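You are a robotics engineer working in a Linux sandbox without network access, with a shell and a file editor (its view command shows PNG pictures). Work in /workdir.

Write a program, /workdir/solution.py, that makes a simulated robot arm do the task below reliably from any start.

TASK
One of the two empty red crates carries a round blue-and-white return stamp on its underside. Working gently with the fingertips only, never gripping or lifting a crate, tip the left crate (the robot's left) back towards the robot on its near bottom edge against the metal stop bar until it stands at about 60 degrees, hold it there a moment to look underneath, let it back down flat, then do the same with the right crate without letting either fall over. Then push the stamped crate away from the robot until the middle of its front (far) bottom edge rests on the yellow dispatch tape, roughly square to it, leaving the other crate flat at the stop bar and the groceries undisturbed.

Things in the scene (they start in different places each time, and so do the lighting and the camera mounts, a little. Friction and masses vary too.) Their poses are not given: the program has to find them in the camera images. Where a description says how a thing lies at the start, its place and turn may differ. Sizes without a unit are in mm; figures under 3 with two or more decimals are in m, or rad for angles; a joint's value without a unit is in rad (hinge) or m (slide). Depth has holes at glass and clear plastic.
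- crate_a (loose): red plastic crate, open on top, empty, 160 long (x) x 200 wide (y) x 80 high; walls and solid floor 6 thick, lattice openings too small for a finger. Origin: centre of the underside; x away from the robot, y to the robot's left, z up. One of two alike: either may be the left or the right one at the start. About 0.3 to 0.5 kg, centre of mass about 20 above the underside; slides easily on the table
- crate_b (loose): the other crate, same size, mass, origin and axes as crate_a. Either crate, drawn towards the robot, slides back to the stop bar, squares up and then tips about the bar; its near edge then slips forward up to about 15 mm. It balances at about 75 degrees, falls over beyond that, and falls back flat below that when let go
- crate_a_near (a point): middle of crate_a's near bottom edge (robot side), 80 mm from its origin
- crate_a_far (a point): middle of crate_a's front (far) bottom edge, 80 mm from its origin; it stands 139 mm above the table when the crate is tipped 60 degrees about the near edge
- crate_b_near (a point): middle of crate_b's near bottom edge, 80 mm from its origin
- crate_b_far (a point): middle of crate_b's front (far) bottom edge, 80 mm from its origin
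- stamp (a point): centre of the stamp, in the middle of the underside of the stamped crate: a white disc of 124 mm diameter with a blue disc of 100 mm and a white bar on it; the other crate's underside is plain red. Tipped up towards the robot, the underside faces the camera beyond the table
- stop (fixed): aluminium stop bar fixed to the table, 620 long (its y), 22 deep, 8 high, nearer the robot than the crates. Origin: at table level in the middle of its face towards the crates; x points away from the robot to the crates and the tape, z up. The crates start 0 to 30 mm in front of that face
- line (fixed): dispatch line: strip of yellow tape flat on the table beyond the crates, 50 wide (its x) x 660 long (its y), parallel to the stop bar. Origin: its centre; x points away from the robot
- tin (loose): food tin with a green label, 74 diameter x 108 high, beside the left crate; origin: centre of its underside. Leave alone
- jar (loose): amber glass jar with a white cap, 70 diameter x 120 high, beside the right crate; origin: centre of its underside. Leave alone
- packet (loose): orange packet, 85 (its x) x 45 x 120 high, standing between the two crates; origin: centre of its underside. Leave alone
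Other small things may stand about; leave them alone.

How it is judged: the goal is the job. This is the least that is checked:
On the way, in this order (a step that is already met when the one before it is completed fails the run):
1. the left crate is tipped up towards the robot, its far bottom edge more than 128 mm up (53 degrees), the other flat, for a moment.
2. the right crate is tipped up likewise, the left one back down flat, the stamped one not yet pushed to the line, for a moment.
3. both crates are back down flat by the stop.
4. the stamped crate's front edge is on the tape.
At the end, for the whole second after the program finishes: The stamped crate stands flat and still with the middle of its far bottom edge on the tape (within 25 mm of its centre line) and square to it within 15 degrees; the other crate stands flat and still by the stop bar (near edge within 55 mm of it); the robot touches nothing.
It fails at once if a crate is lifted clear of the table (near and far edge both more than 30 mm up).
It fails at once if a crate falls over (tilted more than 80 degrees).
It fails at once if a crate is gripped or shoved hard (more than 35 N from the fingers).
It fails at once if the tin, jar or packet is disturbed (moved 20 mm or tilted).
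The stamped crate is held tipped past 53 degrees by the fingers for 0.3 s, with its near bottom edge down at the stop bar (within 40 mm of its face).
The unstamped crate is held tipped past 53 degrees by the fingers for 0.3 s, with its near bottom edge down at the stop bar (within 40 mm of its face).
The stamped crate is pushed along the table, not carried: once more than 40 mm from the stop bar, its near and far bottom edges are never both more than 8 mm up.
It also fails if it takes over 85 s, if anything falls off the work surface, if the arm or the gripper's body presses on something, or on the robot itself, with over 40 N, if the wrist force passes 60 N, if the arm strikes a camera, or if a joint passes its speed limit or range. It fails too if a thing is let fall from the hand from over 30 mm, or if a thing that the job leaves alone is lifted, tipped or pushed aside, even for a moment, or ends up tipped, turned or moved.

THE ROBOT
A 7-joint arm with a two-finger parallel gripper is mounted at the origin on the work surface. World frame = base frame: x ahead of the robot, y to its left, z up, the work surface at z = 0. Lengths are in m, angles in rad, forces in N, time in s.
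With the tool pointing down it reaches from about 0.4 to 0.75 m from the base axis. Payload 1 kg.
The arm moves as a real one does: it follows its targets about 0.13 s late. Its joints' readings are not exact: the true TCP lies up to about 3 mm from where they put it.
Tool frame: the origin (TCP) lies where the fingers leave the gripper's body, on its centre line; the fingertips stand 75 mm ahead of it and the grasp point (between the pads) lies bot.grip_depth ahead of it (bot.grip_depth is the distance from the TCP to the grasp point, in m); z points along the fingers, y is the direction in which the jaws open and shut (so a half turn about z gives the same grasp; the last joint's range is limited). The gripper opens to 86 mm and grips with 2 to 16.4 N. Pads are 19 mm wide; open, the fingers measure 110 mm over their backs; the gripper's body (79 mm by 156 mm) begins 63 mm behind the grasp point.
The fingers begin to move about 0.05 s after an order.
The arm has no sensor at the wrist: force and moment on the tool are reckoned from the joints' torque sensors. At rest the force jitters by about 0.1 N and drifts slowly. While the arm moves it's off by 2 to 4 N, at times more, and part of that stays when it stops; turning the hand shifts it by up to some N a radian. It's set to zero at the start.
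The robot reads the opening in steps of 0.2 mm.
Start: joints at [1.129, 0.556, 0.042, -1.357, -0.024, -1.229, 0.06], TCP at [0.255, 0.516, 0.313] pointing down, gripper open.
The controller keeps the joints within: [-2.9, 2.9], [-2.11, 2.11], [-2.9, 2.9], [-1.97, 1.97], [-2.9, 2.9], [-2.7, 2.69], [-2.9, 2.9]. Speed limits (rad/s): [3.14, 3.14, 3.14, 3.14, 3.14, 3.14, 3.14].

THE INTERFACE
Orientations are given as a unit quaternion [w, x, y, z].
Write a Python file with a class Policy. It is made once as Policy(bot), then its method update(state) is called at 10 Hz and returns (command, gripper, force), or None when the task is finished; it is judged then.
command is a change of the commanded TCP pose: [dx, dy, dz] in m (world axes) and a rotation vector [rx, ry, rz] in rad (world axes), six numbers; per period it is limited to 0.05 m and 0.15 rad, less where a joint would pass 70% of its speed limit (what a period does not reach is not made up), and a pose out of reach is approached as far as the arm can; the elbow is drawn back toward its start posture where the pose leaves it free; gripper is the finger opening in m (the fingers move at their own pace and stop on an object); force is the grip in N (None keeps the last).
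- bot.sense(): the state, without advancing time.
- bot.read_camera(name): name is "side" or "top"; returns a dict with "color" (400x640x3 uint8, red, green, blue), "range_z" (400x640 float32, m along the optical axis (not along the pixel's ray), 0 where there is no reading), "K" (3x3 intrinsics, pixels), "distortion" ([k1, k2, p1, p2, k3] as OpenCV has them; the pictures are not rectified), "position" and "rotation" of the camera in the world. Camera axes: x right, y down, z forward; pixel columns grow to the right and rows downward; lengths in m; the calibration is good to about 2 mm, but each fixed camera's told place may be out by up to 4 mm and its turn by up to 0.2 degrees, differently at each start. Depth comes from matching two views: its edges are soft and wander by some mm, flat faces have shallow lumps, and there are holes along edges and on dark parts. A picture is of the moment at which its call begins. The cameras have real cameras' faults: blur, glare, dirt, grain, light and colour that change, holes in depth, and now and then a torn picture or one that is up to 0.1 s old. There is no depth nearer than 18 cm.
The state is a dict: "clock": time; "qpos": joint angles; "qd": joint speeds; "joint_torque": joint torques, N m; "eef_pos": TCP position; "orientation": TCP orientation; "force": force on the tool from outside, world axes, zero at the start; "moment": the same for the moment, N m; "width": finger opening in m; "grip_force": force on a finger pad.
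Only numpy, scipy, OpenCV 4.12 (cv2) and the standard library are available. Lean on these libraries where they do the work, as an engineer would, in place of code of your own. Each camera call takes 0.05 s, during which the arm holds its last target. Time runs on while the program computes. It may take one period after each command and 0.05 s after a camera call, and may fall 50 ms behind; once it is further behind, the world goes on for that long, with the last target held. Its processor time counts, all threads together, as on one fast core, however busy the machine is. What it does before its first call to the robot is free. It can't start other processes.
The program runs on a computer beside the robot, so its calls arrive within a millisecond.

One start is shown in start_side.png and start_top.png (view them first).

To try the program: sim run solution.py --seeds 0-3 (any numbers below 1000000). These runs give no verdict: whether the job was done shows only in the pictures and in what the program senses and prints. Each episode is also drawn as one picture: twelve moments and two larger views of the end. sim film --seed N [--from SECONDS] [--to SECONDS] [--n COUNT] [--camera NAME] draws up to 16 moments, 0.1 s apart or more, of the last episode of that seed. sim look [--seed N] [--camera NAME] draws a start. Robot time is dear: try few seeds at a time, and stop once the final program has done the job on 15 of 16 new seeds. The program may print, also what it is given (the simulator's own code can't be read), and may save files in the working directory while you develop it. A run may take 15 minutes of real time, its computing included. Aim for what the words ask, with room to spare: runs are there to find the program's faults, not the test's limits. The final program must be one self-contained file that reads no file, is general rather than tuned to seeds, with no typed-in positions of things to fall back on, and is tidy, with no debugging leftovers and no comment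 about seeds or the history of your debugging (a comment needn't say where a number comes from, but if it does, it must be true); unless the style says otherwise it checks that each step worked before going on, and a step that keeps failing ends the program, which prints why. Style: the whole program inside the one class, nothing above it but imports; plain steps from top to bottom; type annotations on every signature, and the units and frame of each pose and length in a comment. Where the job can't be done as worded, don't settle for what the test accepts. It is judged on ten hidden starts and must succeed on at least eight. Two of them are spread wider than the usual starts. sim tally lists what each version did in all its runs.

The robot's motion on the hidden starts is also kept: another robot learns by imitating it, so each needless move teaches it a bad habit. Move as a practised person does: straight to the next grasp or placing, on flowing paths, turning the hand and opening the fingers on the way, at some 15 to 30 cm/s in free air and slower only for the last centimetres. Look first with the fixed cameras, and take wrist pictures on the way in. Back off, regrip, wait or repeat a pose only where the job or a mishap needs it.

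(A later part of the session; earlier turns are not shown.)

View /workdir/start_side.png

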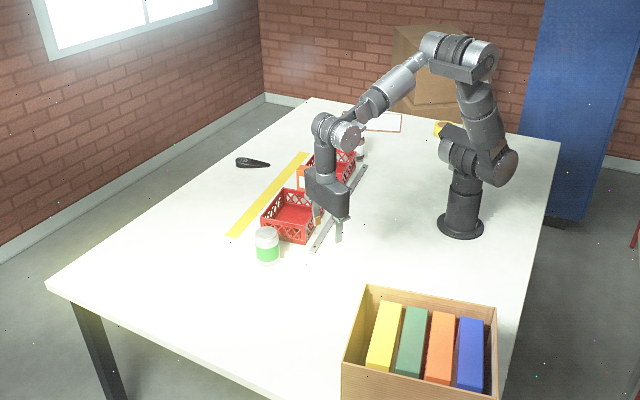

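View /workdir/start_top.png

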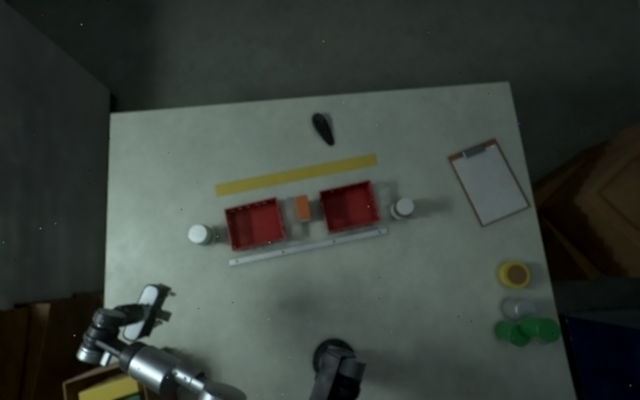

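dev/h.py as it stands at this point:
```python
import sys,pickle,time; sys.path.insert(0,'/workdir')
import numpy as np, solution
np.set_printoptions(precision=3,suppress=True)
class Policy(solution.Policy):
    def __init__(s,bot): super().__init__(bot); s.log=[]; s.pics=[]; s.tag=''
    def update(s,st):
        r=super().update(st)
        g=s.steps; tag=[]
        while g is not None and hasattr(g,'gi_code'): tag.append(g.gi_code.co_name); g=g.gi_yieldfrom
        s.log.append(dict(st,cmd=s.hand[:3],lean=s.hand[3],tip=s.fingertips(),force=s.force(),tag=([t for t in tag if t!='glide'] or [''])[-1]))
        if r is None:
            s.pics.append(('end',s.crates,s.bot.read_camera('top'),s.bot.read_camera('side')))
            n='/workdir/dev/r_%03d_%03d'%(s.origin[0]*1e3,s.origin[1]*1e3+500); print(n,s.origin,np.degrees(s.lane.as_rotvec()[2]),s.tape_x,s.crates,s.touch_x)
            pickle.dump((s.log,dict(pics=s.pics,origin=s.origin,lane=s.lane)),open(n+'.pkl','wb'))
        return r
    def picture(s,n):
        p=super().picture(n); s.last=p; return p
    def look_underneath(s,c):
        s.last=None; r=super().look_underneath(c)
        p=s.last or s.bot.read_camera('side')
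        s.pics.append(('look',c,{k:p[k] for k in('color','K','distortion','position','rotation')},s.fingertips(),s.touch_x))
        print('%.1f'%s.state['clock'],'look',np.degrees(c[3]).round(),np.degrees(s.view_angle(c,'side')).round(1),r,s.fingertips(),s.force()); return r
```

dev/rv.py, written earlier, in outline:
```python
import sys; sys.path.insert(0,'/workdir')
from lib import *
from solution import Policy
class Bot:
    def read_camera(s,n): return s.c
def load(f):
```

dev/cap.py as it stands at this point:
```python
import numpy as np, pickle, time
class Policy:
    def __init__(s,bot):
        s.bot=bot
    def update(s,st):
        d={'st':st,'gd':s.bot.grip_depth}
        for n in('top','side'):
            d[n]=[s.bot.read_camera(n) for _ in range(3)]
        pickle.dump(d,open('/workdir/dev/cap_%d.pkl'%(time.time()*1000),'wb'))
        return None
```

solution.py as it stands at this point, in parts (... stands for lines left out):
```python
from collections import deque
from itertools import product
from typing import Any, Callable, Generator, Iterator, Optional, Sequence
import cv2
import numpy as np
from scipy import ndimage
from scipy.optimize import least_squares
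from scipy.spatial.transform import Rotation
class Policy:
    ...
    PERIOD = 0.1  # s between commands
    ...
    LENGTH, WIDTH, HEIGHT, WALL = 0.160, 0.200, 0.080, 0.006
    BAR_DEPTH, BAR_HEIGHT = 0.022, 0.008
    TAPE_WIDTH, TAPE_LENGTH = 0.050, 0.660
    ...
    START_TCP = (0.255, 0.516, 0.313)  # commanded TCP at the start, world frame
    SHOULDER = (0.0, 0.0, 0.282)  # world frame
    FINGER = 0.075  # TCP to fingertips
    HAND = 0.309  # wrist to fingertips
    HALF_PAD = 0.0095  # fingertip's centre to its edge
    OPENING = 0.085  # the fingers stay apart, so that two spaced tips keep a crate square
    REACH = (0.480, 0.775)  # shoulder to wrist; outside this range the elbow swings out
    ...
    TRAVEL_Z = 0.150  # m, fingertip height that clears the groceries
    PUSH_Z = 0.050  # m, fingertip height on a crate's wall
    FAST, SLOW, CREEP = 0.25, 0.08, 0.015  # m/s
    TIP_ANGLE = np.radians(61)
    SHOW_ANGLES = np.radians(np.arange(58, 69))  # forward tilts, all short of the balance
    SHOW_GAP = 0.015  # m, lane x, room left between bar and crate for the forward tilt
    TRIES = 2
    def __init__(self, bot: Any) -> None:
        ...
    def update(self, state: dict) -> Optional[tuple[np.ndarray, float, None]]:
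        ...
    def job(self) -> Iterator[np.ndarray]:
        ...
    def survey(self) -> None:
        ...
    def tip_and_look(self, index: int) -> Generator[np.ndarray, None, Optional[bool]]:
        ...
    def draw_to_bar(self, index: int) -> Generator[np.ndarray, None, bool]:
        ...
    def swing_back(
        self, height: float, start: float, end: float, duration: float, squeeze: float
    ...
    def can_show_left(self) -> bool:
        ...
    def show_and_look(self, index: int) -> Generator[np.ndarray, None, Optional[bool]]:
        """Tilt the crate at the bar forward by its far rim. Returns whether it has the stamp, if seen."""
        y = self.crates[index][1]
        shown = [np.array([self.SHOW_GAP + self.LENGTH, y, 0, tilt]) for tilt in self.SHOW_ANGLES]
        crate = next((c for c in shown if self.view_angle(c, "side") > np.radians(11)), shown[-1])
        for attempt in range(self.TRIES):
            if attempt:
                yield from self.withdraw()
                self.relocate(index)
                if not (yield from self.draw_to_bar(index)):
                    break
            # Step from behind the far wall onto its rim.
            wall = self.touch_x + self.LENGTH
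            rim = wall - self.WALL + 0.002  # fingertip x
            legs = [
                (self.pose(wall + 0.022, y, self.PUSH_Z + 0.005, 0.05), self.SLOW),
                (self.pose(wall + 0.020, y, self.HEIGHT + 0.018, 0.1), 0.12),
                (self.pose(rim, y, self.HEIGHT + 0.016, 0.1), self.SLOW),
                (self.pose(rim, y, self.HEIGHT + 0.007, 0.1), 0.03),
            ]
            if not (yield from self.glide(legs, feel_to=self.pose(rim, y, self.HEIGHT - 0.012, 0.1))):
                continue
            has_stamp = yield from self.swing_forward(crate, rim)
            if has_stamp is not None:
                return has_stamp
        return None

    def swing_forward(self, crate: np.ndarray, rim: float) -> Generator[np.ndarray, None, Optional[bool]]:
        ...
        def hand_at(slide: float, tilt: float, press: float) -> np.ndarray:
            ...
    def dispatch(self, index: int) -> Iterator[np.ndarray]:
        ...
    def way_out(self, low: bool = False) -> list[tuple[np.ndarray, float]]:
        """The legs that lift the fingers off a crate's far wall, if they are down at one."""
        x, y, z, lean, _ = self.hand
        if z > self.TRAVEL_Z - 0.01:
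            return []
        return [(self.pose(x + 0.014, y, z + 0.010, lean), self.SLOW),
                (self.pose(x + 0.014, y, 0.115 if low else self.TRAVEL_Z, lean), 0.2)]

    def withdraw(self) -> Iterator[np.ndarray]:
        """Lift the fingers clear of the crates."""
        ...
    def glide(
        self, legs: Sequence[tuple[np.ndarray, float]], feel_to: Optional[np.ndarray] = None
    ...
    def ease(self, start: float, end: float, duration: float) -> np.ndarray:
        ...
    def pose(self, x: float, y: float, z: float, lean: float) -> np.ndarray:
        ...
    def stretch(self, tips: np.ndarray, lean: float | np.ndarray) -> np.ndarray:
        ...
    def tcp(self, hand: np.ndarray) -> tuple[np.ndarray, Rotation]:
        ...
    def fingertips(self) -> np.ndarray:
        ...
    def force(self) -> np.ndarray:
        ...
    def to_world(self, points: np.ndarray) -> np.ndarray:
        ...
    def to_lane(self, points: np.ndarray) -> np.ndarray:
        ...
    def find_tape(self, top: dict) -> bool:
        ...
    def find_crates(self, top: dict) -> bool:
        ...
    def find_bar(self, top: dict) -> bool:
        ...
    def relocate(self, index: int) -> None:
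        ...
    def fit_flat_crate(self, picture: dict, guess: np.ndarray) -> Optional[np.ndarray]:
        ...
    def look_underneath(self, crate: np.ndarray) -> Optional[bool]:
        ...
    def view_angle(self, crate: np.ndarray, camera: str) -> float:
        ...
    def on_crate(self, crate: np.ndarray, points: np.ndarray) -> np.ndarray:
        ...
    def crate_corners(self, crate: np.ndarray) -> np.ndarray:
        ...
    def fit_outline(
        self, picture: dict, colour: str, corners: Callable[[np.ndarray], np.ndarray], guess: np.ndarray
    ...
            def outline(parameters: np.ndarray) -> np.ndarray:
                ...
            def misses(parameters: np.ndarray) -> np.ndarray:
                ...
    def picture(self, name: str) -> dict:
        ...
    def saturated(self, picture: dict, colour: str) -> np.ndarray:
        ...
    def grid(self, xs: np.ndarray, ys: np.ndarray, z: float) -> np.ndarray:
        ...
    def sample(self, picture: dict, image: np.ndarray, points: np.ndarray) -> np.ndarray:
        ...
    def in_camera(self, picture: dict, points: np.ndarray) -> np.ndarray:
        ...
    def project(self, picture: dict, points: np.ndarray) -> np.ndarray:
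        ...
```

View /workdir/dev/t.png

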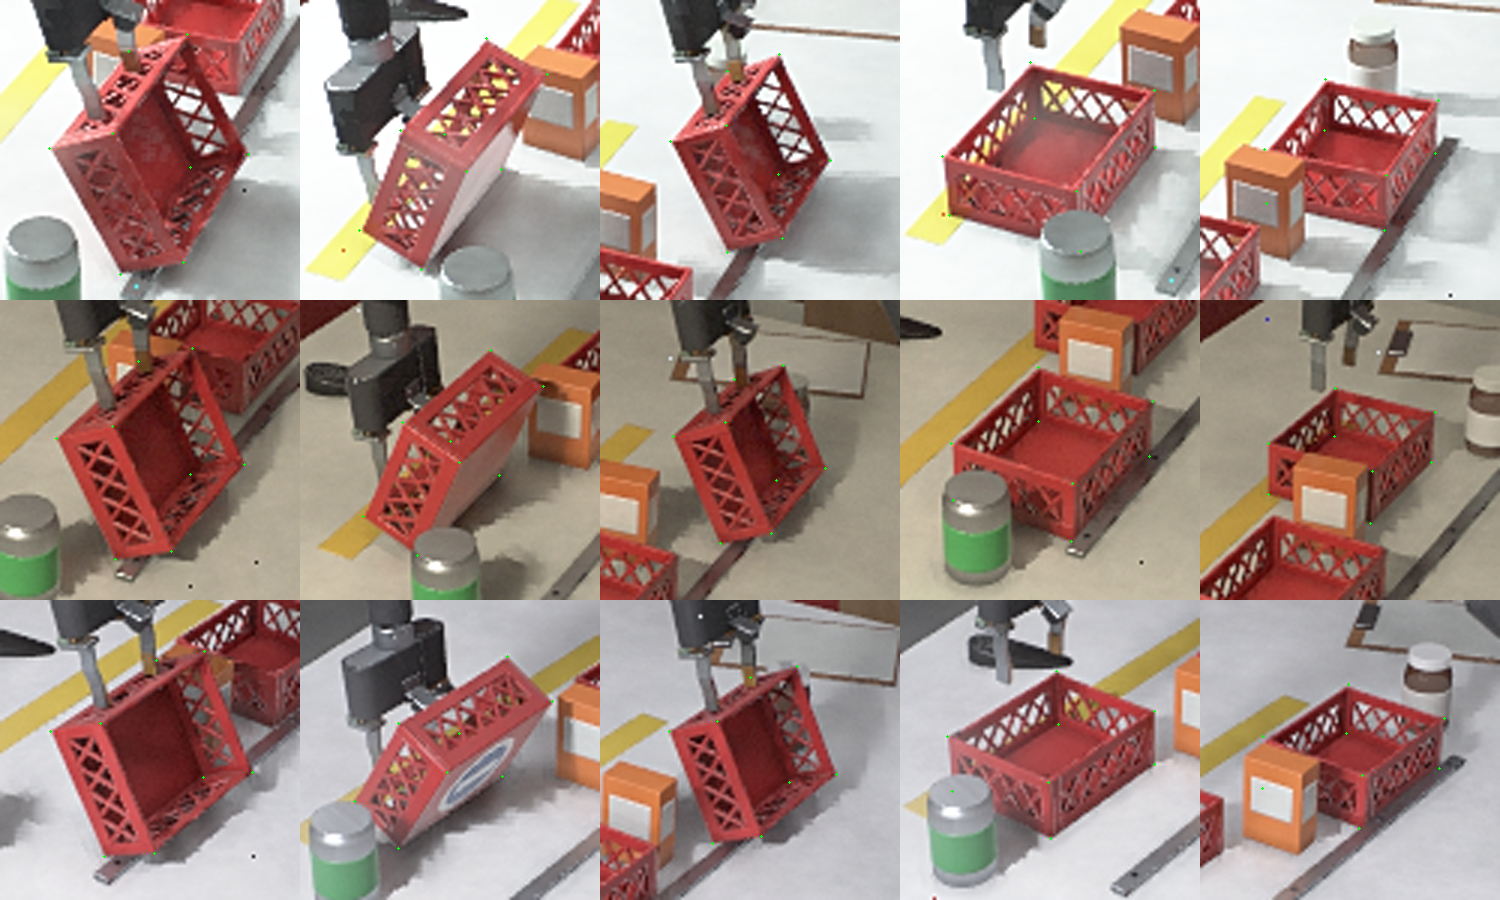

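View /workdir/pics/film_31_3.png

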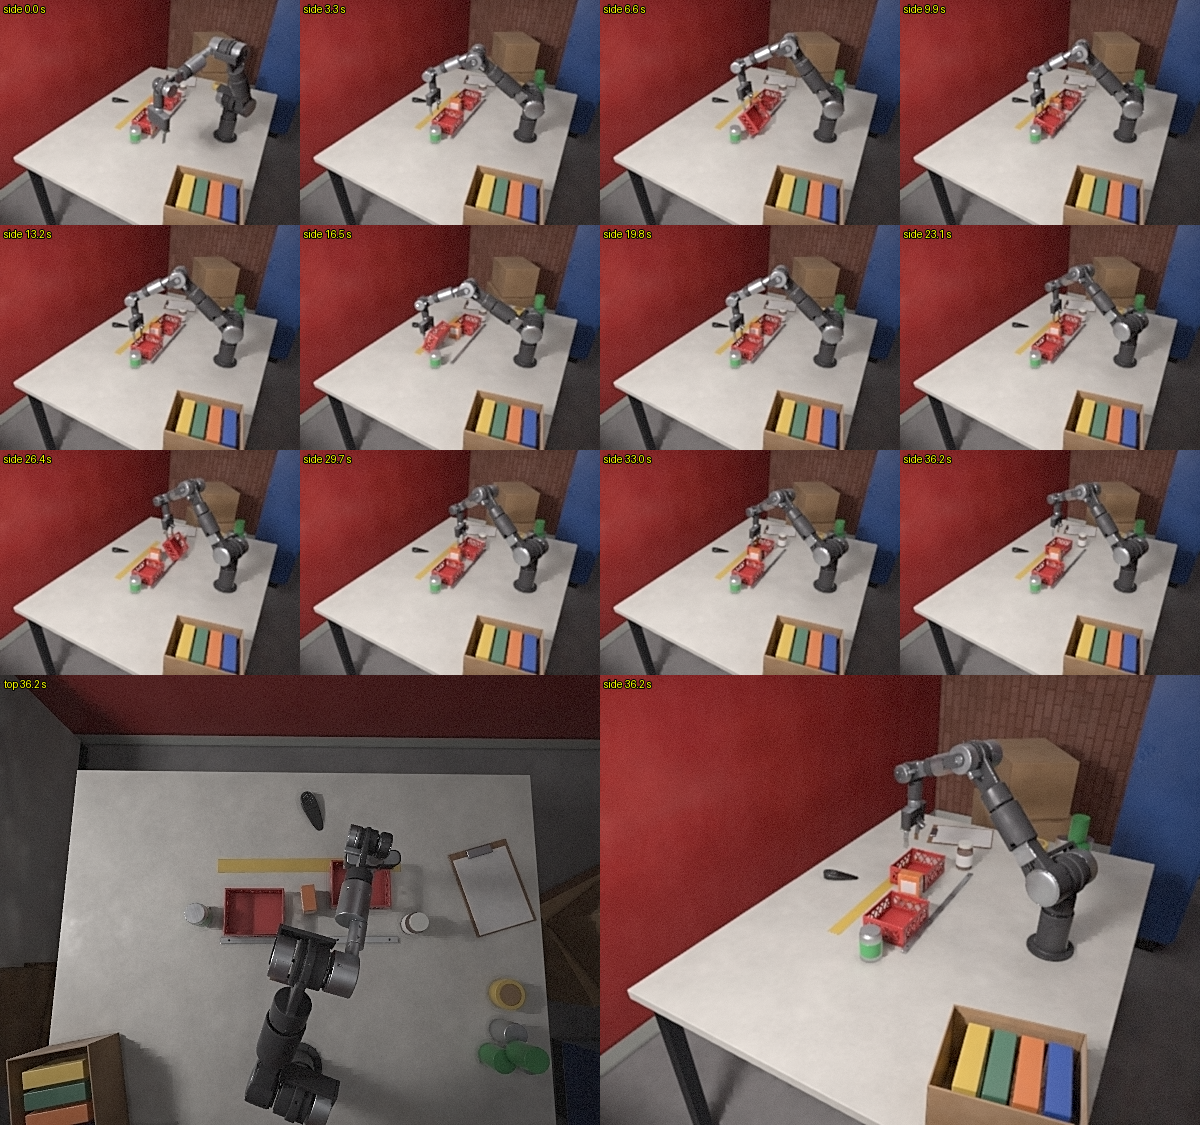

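```bash
cd /workdir; python3 - <<'E'
s=open('solution.py').read()
s=s.replace("""                (self.pose(wall + 0.022, y, self.PUSH_Z + 0.005, 0.05), self.SLOW),
                (self.pose(wall + 0.020, y, self.HEIGHT + 0.018, 0.1), 0.12),
                (self.pose(rim, y, self.HEIGHT + 0.016, 0.1), self.SLOW),
""","""                (self.pose(wall + 0.028, y, self.PUSH_Z, 0.05), 0.06),
                (self.pose(wall + 0.024, y, self.HEIGHT + 0.020, 0.1), 0.12),
                (self.pose(rim, y, self.HEIGHT + 0.016, 0.1), self.SLOW),
""")
s=s.replace("""        if z > self.TRAVEL_Z - 0.01:
            return []
        return [(self.pose(x + 0.014, y, z + 0.010, lean), self.SLOW),
                (self.pose(x + 0.014, y, 0.115 if low else self.TRAVEL_Z, lean), 0.2)]
""","""        if z > self.TRAVEL_Z - 0.01:
            return []
        if z > self.HEIGHT - 0.015:
            return [(self.pose(x, y, z + 0.015, lean), self.SLOW), (self.pose(x, y, self.TRAVEL_Z, lean), 0.2)]
        return [(self.pose(x + 0.022, y, z + 0.003, lean), 0.06),
                (self.pose(x + 0.022, y, 0.115 if low else self.TRAVEL_Z, lean), 0.2)]
""")
open('solution.py','w').write(s)
E
cat > dev/h2.py <<'E'
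import sys; sys.path.insert(0,'/workdir/dev')
import h, numpy as np
class Policy(h.Policy):
    SHOW_ANGLES=np.radians([68.])
    def job(s):
        s.survey()
        for i in(0,1):
            yield from s.draw_to_bar(i)
            s.i=i
            for hand in s.show_and_look(i):
                t=s.fingertips()
                if t[0]>.22 and t[2]<.062 and hand[2]<s.hand[2]:
                    p=s.bot.read_camera('side'); th=np.arccos((t[2]-.002)/.0802)+.075
                    s.pics.append(('look',np.array([.175,hand[1],0,th]),{k:p[k] for k in('color','K','distortion','position','rotation')}))
                yield hand
        yield from s.withdraw()
    def look_underneath(s,c): super().look_underneath(c); return True
E
mkdir -p dev/old; mv dev/r_*.pkl dev/old; sim run dev/h2.py --seeds 1,3,8,14; mkdir -p dev/und; mv dev/r_*.pkl dev/und
```

```text
seed 1: ran (31.92 s, 0.33 s of it while the program computed)
  peaks (forces smoothed over 0.04 s; joint_speed as a share of its limit): {'wrist_N': 18.66, 'joint_speed': 0.17}
  printed:
    11.1 look 68.0 8.0 True [0.248 0.183 0.038] [ 0.429 -0.728  1.123]
    25.9 look 68.0 6.8 True [ 0.248 -0.179  0.038] [0.332 1.396 0.549]
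    /workdir/dev/r_426_630 [0.427 0.131 0.   ] 6.2031965017663735 0.26267251419963533 [array([0.   , 0.184, 0.   , 0.   ]), array([ 0.   , -0.179,  0.   ,  0.   ])] -0.0005576582813858755
seed 3: ran (32.22 s, 0.32 s of it while the program computed)
  peaks (forces smoothed over 0.04 s; joint_speed as a share of its limit): {'wrist_N': 19.88, 'joint_speed': 0.14}
  printed:
    11.4 look 68.0 11.1 False [0.249 0.183 0.038] [-0.836  0.143  1.219]
    26.2 look 68.0 9.6 True [ 0.249 -0.175  0.038] [-0.3    0.169  0.95 ]
    /workdir/dev/r_434_465 [ 0.435 -0.035  0.   ] 1.086803492251564 0.25752541094521686 [array([0.   , 0.183, 0.   , 0.   ]), array([ 0.   , -0.174,  0.   ,  0.   ])] 0.00021518830162703395
seed 8: ran (31.99 s, 0.29 s of it while the program computed)
  peaks (forces smoothed over 0.04 s; joint_speed as a share of its limit): {'wrist_N': 19.09, 'joint_speed': 0.13}
  printed:
    11.3 look 68.0 8.6 True [0.247 0.17  0.038] [-0.431  1.561  0.657]
    25.9 look 68.0 7.4 False [ 0.248 -0.176  0.038] [-0.973  0.177  0.765]
    /workdir/dev/r_421_532 [0.422 0.033 0.   ] 3.9059113912169807 0.28320674761906783 [array([0.  , 0.17, 0.  , 0.  ]), array([ 0.   , -0.176,  0.   ,  0.   ])] -0.0011491398670474273
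seed 14: ran (31.9 s, 0.3 s of it while the program computed)
  peaks (forces smoothed over 0.04 s; joint_speed as a share of its limit): {'wrist_N': 17.04, 'joint_speed': 0.14}
  printed:
    11.3 look 68.0 8.8 False [0.248 0.174 0.038] [-0.372  1.338  0.734]
    25.9 look 68.0 7.6 True [ 0.247 -0.174  0.038] [-2.283  0.599 -0.18 ]
    /workdir/dev/r_421_567 [0.422 0.067 0.   ] 5.127443247766601 0.27595549150296583 [array([0.   , 0.174, 0.   , 0.   ]), array([ 0.   , -0.173,  0.   ,  0.   ])] -0.0015416154201877974
seed 1 drawn, picture: /workdir/pics/film_35_1.png
seed 3 drawn, picture: /workdir/pics/film_35_3.png
seed 8 drawn, picture: /workdir/pics/film_35_8.png
seed 14 drawn, picture: /workdir/pics/film_35_14.png
4 run
```

```bash
cd /workdir/dev; cat > un.py <<'E'
from rv import *
rows=[]
for f in sorted(glob.glob('und/*.pkl')):
    p,L,pics=load(f)
    for side in(1,-1):
        E=[e for e in pics if e[0]=='look' and e[1][1]*side>0]; row=[]
        p.cameras={'side':E[0][2]['position']}
        for e in [E[i] for i in(0,1,2,3,5,-1)]:
            p.bot.c=e[2]; pic=p.picture('side'); c=e[1]
            q,sup=p.fit_outline(pic,'red',lambda q:p.crate_corners(np.r_[q[0],q[1],0,q[2]]),c[[0,1,3]]); cc=np.r_[q[:2],0,q[2]]
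            v=crop(p,pic,cc,3,33)
            G=p.on_crate(cc,p.grid(np.linspace(-.08,.08,66),np.linspace(.1,-.1,198),0))
            u=p.sample(pic,pic['color'],G)[...,::-1].transpose(1,0,2)
            v=np.hstack([v,u]); cv2.putText(v,'%.0f/%.0f a%.1f %.2f'%(np.degrees(c[3]),np.degrees(q[2]),np.degrees(p.view_angle(c,'side')),sup),(2,12),0,.45,(255,0,0)); row.append(v)
        rows.append(np.hstack(row))
cv2.imwrite('t.png',np.vstack(rows))
E
python3 un.py
```

View /workdir/dev/t.png

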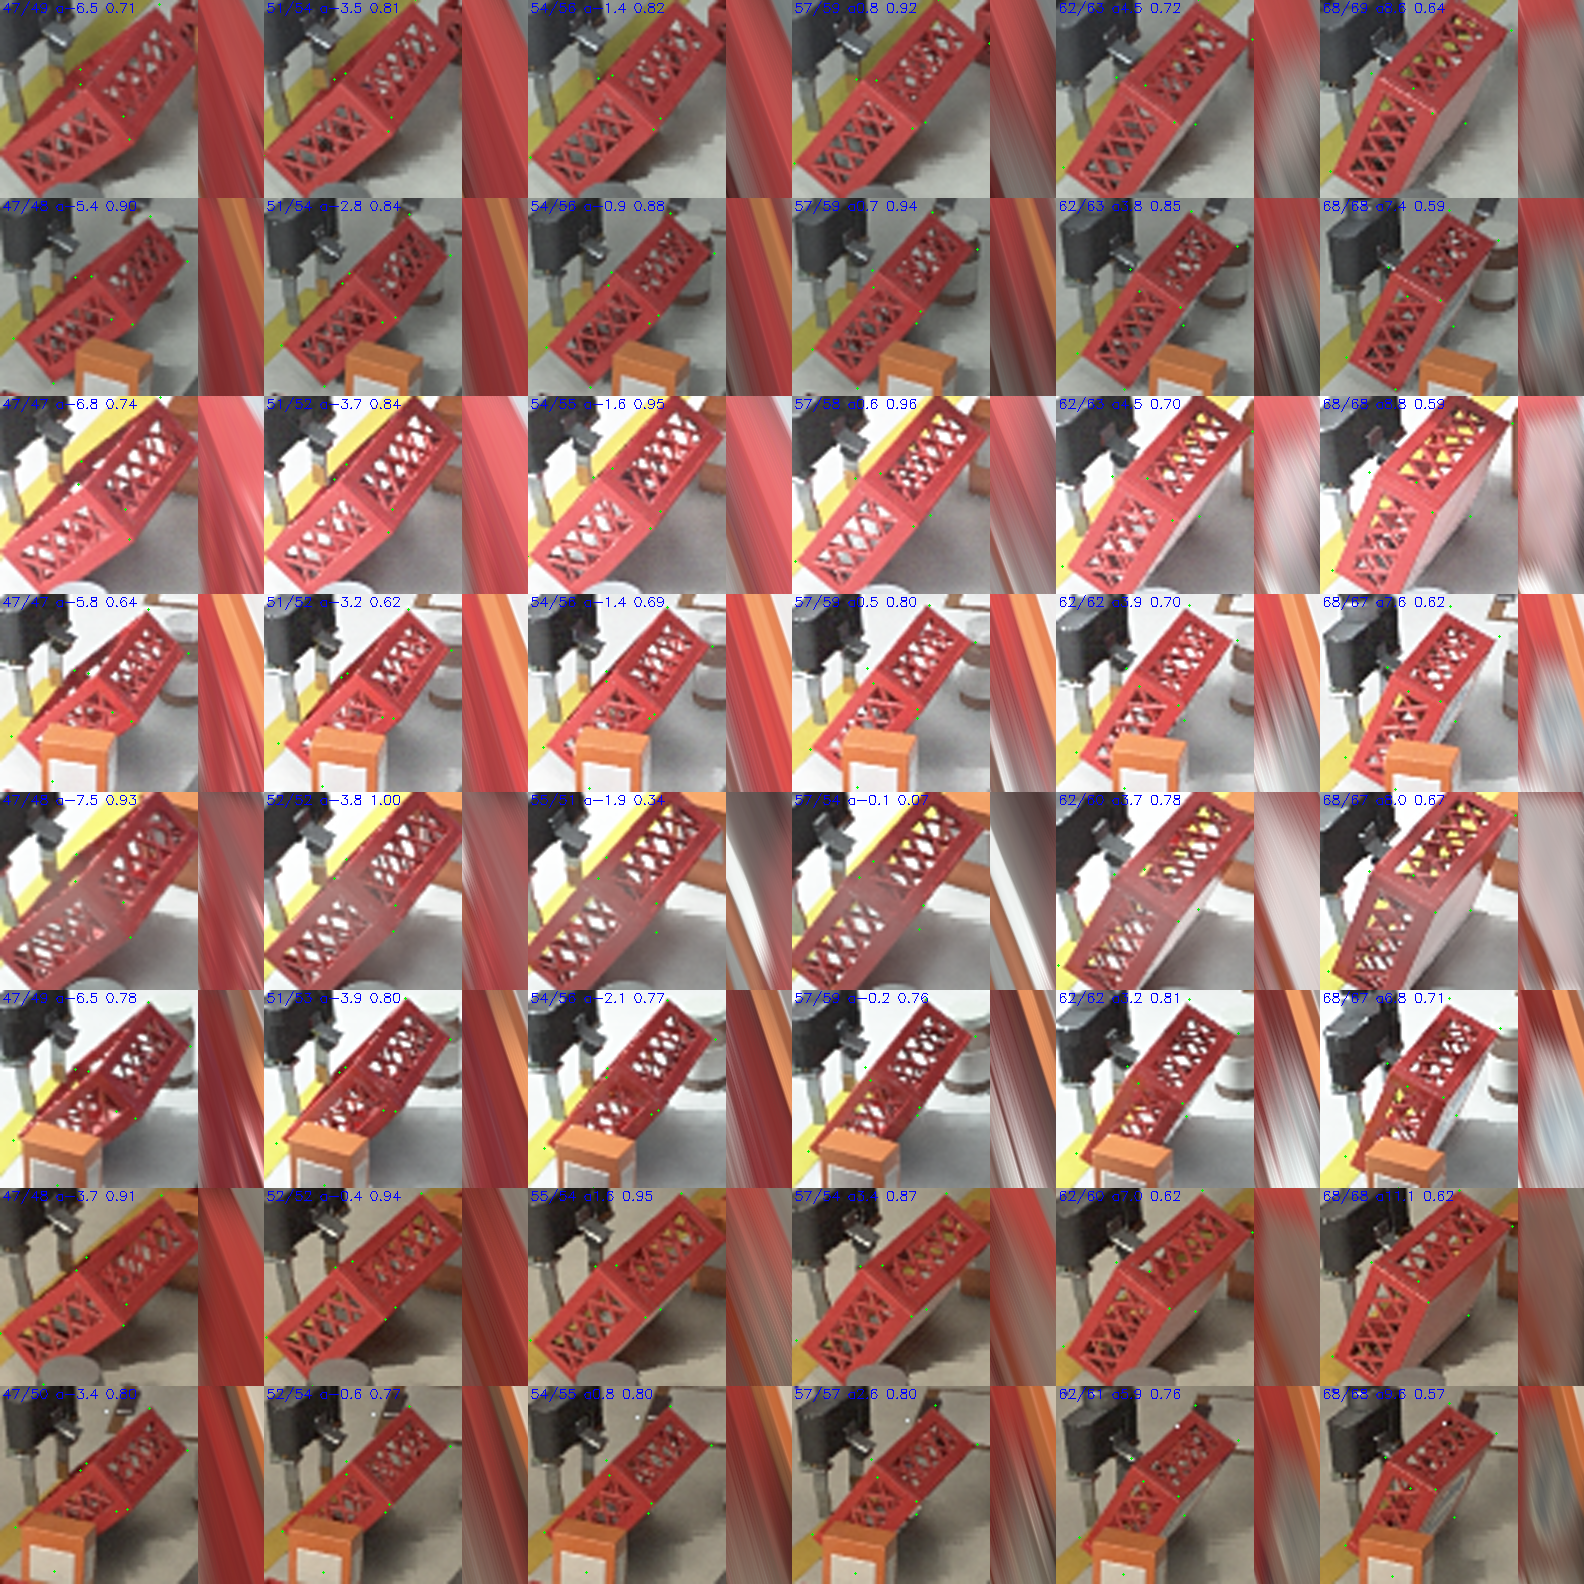

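```bash
cd /workdir/dev; cat > un2.py <<'E'
from rv import *
rows=[]
for f in sorted(glob.glob('und/*.pkl'))+sorted(glob.glob('old/*.pkl')):
    p,L,pics=load(f)
    for side in(1,-1):
        E=[e for e in pics if e[0]=='look' and e[1][1]*side>0 and e[1][3]>0]; row=[]
        if not E: continue
        p.cameras={'side':E[0][2]['position']}; out=''
        for e in E[4:] or E:
            p.bot.c=e[2]; pic=p.picture('side'); c=e[1]
            q,sup=p.fit_outline(pic,'red',lambda q:p.crate_corners(np.r_[q[0],q[1],0,q[2]]),c[[0,1,3]]); cc=np.r_[q[:2],0,q[2]]
            G=p.grid(np.linspace(-.08,.08,41),np.linspace(.1,-.1,51),0); r=np.linalg.norm(G,axis=2)
            hue=p.sample(pic,pic['blue']/pic['light'],p.on_crate(cc,G))
            out+=' %.1f:%+.3f'%(np.degrees(p.view_angle(c,'side')),np.median(hue[r<.04]))
        print(f,side,out)
        uv=p.project(pic,p.on_crate(cc,np.zeros((1,3))))[0].astype(int)
        H=(pic['blue']/pic['light'])[uv[1]-30:uv[1]+30,uv[0]-30:uv[0]+30]
        v=cv2.resize(cv2.applyColorMap(np.clip(H*900+128,0,255).astype(np.uint8),cv2.COLORMAP_JET)[...,::-1],None,fx=5,fy=5,interpolation=0).copy()
        o=cv2.resize(pic['color'][uv[1]-30:uv[1]+30,uv[0]-30:uv[0]+30,::-1],None,fx=5,fy=5,interpolation=0)
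        a=np.linspace(0,6.28,30)
        for u in p.project(pic,p.on_crate(cc,np.c_[.05*np.cos(a),.05*np.sin(a),0*a])): cv2.circle(v,tuple(((u-uv+30.5)*5).astype(int).tolist()),1,(0,0,0),-1)
        rows.append(np.hstack([o,v]))
rows+=[rows[0]*0]*(-len(rows)%3)
cv2.imwrite('t.png',np.vstack([np.hstack(rows[i:i+3]) for i in range(0,len(rows),3)]))
E
python3 un2.py
```

View /workdir/dev/t.png

```text
und/r_421_532.pkl 1  2.7:-0.175 4.5:-0.066 5.9:-0.040 7.1:-0.042 7.9:-0.049 8.6:-0.060
und/r_421_532.pkl -1  2.3:-0.219 3.8:-0.080 5.1:-0.026 6.1:-0.009 6.7:+0.018 7.4:+0.026
und/r_421_567.pkl 1  2.7:-0.101 4.5:-0.045 6.0:-0.045 7.2:-0.053 8.1:-0.058 8.8:-0.067
und/r_421_567.pkl -1  2.3:-0.221 3.9:-0.148 5.2:-0.078 6.2:-0.037 7.0:-0.025 7.6:-0.014
und/r_426_630.pkl 1  1.9:-0.021 3.7:-0.003 5.2:+0.006 6.4:-0.001 7.2:-0.003 8.0:+0.007
und/r_426_630.pkl -1  1.6:-0.119 3.2:-0.062 4.5:-0.033 5.5:-0.003 6.2:+0.003 6.8:+0.007
und/r_434_465.pkl 1  5.3:-0.083 7.0:-0.091 8.5:-0.106 9.6:-0.116 10.5:-0.123 11.1:-0.129
und/r_434_465.pkl -1  4.4:-0.117 5.9:-0.084 7.2:-0.055 8.2:+0.018 8.9:+0.043 9.6:+0.041
old/r_426_630.pkl 1  8.0:+0.002
old/r_434_465.pkl 1  11.1:-0.126
old/r_471_531.pkl 1  11.3:+0.067
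```

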